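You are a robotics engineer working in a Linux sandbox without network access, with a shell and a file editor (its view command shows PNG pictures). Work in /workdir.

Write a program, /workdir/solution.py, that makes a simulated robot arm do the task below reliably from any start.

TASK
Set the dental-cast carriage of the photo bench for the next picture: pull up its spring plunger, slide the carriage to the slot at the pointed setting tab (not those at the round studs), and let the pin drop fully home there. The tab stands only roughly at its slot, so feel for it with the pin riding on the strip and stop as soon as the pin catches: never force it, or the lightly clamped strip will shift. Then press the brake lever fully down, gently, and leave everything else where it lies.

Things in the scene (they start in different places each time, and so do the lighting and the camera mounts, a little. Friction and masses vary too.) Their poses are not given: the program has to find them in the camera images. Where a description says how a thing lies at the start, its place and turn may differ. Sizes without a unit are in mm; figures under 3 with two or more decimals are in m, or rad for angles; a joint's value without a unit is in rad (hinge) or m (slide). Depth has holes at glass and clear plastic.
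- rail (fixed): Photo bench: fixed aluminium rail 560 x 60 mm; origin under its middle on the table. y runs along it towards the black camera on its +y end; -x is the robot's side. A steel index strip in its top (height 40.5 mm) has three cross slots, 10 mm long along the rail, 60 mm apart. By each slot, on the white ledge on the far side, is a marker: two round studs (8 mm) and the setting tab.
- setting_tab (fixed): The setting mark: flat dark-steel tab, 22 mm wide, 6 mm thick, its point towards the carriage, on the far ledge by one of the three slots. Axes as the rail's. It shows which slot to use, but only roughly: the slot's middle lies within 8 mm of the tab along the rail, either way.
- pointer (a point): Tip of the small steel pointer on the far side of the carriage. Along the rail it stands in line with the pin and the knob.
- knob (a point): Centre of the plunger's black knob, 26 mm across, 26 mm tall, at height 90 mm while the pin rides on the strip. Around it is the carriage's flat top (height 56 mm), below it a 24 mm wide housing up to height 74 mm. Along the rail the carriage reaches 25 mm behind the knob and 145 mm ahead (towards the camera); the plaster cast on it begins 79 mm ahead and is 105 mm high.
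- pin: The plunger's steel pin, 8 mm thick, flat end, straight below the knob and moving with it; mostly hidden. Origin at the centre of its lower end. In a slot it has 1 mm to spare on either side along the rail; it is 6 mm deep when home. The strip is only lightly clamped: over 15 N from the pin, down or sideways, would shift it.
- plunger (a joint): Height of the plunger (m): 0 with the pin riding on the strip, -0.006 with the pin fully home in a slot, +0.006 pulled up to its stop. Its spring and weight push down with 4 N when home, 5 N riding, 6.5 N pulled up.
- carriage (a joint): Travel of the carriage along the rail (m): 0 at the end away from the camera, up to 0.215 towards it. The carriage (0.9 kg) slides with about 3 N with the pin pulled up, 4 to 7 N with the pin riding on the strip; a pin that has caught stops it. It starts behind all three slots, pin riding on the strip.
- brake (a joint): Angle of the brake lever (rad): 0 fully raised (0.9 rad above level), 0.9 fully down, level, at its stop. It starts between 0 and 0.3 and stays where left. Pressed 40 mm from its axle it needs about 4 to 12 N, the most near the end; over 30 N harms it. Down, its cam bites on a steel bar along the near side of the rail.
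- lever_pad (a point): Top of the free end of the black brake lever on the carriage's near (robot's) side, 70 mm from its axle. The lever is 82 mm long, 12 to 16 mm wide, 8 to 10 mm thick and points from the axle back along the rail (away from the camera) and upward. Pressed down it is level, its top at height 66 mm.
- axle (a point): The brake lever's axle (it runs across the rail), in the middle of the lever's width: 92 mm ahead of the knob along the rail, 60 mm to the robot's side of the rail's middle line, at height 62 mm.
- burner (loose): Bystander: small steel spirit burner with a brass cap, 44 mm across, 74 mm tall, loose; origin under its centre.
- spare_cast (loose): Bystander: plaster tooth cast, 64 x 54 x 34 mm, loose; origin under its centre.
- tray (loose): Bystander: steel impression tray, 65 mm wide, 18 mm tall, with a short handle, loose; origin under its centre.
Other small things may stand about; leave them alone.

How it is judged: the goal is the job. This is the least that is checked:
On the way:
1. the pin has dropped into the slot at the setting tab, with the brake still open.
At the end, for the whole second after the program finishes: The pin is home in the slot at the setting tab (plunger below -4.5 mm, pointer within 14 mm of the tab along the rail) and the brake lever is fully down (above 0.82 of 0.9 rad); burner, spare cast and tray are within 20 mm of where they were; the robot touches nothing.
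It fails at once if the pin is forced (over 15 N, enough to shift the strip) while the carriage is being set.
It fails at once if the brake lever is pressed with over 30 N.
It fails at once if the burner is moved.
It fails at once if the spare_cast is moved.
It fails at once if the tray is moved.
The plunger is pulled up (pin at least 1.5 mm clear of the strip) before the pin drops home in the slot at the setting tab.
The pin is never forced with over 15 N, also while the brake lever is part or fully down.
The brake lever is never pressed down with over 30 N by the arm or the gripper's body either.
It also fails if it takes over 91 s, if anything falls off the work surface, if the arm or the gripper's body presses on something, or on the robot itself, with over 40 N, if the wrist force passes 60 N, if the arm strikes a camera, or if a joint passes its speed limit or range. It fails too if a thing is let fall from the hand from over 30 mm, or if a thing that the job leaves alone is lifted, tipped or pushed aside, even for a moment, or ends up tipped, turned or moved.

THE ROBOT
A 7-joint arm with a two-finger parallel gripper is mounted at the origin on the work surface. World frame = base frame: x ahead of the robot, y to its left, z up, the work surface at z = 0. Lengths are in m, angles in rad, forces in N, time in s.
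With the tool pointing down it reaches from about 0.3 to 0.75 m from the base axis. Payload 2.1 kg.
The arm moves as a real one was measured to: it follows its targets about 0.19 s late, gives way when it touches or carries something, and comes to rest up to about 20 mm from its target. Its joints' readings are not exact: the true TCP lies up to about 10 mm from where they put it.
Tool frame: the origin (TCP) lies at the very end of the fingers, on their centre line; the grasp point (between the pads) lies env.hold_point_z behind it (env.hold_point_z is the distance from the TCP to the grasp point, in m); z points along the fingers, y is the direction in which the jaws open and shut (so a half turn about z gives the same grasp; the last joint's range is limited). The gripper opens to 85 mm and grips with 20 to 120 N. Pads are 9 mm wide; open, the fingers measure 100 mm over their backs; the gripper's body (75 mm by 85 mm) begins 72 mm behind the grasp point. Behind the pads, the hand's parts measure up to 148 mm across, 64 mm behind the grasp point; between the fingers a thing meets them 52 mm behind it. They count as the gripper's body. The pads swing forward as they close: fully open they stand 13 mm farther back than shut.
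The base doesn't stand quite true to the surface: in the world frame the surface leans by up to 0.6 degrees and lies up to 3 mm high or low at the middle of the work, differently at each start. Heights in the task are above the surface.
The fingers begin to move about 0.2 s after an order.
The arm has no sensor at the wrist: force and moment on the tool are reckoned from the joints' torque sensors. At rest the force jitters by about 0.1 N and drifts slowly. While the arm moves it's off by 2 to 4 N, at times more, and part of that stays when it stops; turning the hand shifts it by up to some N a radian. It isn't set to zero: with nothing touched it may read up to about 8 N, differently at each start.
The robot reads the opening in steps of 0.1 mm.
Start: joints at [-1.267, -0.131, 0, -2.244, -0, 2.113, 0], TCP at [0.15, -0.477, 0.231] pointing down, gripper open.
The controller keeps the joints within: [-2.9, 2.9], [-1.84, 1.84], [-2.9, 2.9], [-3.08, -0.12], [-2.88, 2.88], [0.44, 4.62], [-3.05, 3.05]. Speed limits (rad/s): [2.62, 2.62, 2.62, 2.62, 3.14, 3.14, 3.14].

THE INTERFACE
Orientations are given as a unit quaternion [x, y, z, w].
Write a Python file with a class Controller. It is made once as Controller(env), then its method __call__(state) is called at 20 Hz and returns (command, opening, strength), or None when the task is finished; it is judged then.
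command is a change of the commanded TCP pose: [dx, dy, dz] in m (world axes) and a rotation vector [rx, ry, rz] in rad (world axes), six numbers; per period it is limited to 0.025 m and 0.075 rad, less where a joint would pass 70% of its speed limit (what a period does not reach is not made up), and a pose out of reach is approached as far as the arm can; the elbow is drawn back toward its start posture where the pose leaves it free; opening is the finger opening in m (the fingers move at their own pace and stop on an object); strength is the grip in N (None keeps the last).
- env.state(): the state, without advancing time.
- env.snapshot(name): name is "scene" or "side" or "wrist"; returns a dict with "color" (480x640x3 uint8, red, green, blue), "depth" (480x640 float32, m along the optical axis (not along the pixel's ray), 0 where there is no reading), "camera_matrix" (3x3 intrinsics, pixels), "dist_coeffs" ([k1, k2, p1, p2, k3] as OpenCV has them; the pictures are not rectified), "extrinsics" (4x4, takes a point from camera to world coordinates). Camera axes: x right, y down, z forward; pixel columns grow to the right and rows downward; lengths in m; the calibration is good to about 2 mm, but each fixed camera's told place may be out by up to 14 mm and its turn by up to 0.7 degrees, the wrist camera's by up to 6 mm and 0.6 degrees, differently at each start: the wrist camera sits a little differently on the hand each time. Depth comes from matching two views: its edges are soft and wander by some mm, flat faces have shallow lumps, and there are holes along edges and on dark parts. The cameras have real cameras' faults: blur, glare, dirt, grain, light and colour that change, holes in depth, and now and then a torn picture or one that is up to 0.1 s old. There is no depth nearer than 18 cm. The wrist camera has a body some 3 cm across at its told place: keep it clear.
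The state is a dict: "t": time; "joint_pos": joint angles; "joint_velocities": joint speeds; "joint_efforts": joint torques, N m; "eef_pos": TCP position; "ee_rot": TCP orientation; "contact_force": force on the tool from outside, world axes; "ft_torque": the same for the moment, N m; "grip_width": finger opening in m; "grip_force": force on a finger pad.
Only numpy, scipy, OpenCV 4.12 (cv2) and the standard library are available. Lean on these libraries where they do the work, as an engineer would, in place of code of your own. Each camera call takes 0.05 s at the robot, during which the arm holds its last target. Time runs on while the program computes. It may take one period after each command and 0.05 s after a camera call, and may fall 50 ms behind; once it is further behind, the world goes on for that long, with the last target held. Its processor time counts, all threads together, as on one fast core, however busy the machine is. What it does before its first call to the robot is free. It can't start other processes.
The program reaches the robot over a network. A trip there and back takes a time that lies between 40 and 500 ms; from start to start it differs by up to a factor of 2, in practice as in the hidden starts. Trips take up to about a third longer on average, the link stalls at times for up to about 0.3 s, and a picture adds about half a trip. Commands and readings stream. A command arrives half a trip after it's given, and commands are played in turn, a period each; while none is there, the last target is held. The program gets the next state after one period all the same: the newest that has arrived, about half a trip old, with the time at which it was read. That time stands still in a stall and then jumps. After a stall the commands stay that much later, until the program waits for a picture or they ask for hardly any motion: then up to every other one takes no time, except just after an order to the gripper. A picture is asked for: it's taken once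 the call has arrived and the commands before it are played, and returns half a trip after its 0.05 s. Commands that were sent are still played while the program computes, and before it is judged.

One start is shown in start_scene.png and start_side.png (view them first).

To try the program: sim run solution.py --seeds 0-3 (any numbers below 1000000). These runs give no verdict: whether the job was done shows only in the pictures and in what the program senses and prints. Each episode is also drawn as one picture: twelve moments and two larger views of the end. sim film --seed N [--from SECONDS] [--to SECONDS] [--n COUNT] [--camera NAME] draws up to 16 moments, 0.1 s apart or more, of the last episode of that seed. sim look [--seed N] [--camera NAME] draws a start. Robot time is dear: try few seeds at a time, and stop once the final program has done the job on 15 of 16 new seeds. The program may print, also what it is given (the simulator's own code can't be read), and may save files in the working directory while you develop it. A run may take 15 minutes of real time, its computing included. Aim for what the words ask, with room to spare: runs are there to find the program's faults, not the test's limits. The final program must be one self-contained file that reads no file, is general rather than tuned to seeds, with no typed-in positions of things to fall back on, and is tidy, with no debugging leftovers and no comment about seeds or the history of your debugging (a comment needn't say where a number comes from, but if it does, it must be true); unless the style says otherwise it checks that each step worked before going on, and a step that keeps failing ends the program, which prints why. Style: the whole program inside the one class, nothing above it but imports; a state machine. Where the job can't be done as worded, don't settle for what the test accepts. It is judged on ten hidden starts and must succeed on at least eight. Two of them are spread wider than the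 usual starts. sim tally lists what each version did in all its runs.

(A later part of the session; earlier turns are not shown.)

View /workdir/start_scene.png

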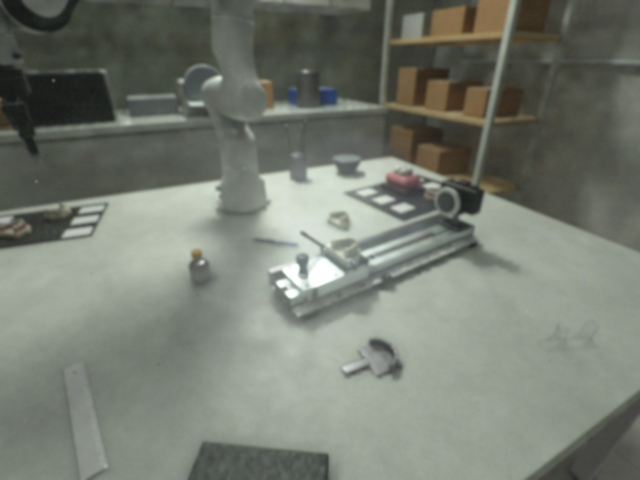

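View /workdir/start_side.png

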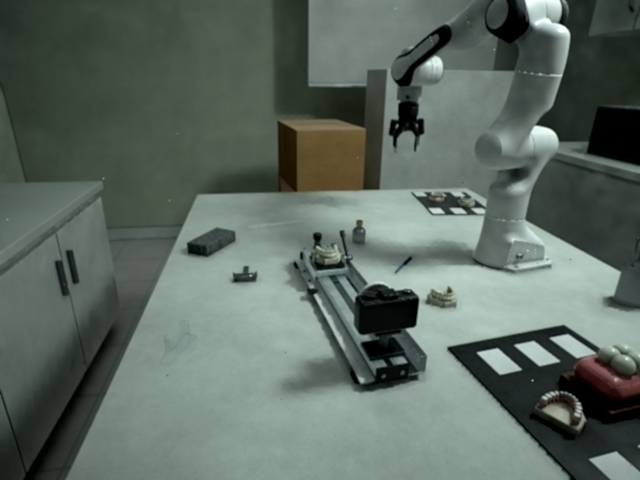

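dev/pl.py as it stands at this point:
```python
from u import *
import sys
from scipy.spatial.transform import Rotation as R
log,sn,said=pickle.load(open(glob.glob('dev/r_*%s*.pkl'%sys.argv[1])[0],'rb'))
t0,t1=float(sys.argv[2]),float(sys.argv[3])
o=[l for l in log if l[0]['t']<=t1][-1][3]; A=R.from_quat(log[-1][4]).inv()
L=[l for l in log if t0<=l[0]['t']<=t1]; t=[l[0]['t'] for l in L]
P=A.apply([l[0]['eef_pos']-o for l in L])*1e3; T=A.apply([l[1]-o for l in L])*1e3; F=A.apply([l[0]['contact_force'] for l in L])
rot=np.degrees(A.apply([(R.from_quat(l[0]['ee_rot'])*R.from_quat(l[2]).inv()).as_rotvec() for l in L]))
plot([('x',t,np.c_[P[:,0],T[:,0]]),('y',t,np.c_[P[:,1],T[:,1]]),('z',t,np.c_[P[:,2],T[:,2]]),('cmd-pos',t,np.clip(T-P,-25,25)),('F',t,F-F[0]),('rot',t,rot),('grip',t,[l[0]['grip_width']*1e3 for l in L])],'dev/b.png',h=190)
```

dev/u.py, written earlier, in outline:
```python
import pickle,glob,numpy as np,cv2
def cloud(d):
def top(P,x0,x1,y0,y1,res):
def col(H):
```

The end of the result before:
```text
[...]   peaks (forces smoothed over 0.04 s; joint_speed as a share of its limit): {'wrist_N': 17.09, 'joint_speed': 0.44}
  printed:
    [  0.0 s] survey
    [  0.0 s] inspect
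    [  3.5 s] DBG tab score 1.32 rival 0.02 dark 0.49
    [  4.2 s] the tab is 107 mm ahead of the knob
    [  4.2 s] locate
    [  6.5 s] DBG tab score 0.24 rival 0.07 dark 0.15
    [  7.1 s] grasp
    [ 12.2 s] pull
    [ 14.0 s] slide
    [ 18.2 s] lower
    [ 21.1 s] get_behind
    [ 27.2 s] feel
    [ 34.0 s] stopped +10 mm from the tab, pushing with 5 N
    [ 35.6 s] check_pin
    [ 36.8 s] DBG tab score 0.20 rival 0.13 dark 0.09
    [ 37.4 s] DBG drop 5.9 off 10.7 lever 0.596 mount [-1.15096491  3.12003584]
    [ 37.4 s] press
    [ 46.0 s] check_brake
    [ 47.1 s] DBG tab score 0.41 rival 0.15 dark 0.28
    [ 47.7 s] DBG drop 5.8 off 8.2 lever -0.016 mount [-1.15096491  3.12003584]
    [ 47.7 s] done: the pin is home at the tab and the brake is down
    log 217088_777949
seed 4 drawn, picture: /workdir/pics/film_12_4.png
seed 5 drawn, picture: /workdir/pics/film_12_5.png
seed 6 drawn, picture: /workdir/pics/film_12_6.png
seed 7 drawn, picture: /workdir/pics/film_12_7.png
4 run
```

```bash
cd /workdir; python3 dev/pl.py 593763 8 28; cp dev/b.png dev/b1.png; python3 dev/pl.py 593763 26 47
```

View /workdir/dev/b1.png

View /workdir/dev/b.png

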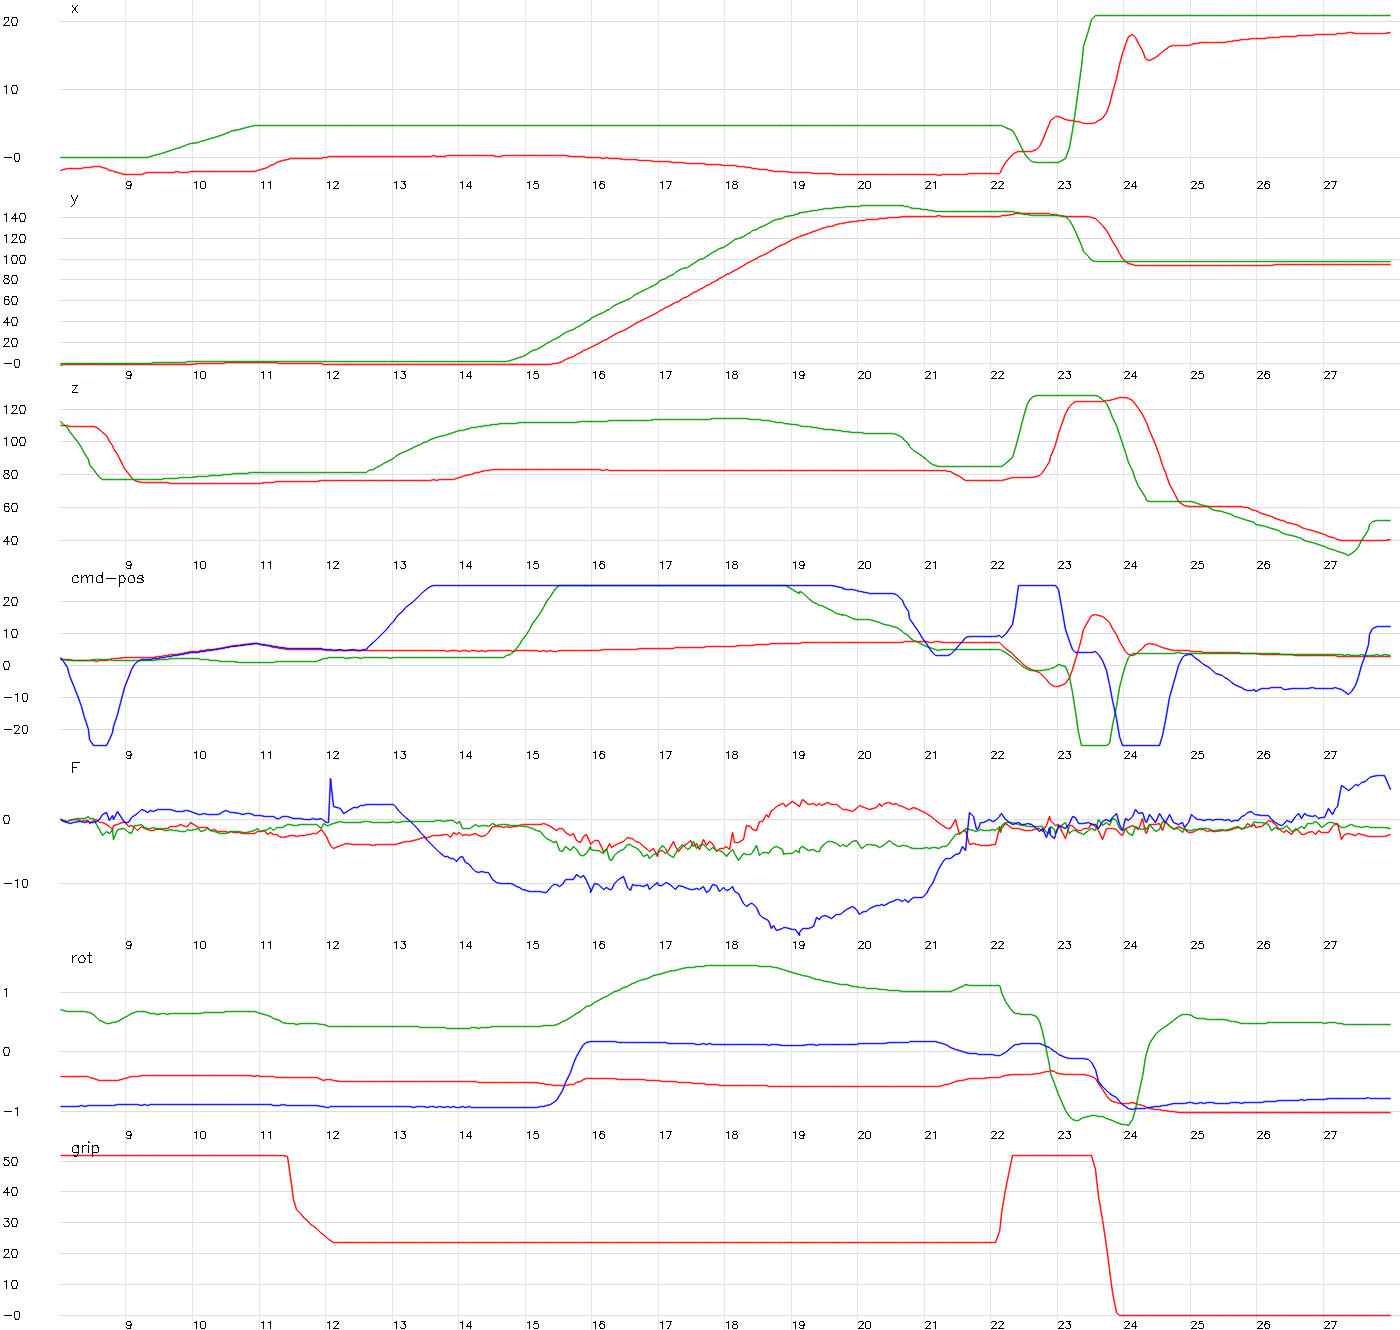

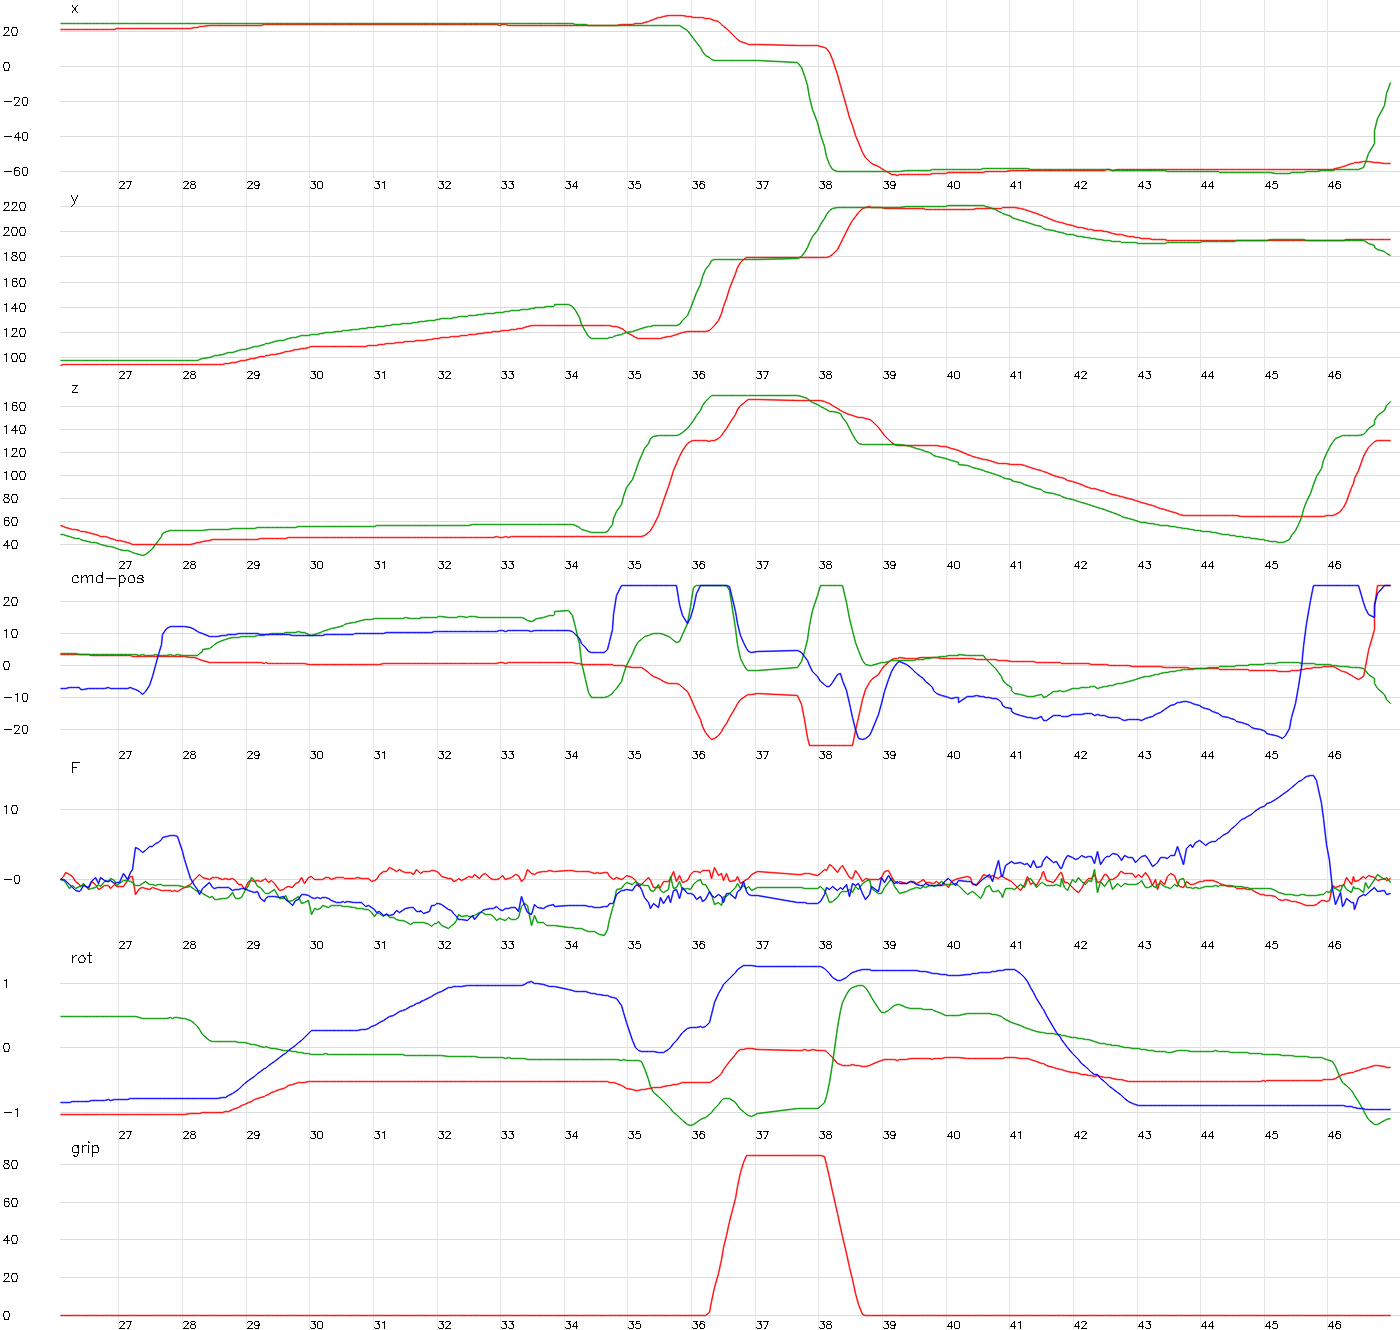

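```bash
cd /workdir; cat > dev/v6.py <<'E'
from u import *
import sys
ims=[]
for f in sorted(glob.glob('dev/r_*.pkl'))[-int(sys.argv[1]):]:
    log,sn,said=pickle.load(open(f,'rb'))
    n,d,st=[s for s in sn if s[0]=='wrist'][int(sys.argv[2])]; P,m=cloud(d)
    ims.append(cv2.resize(np.hstack([d['color'][...,::-1],col(np.where(m,P[...,2],-1))]),None,fx=.6,fy=.6,interpolation=cv2.INTER_AREA))
    z=[l[3][2] for l in log]; print(f,len(sn),'miss %.1f'%(1e3*(z[-1]-[l[3][2] for l in log if l[0]['t']>10][0])))
if len(ims)%2: ims.append(ims[0]*0)
cv2.imwrite('dev/b.png',np.vstack([np.hstack(ims[i:i+2]) for i in range(0,len(ims),2)]))
E
python3 dev/v6.py 6 0
```

View /workdir/dev/b.png

```text
dev/r_216779_358895.pkl 5 miss 1.0
dev/r_216780_381806.pkl 5 miss -0.7
dev/r_217088_36785.pkl 5 miss 4.0
dev/r_217088_593763.pkl 5 miss 6.3
dev/r_217088_777949.pkl 5 miss 0.7
dev/r_217088_998868.pkl 5 miss -1.2
```

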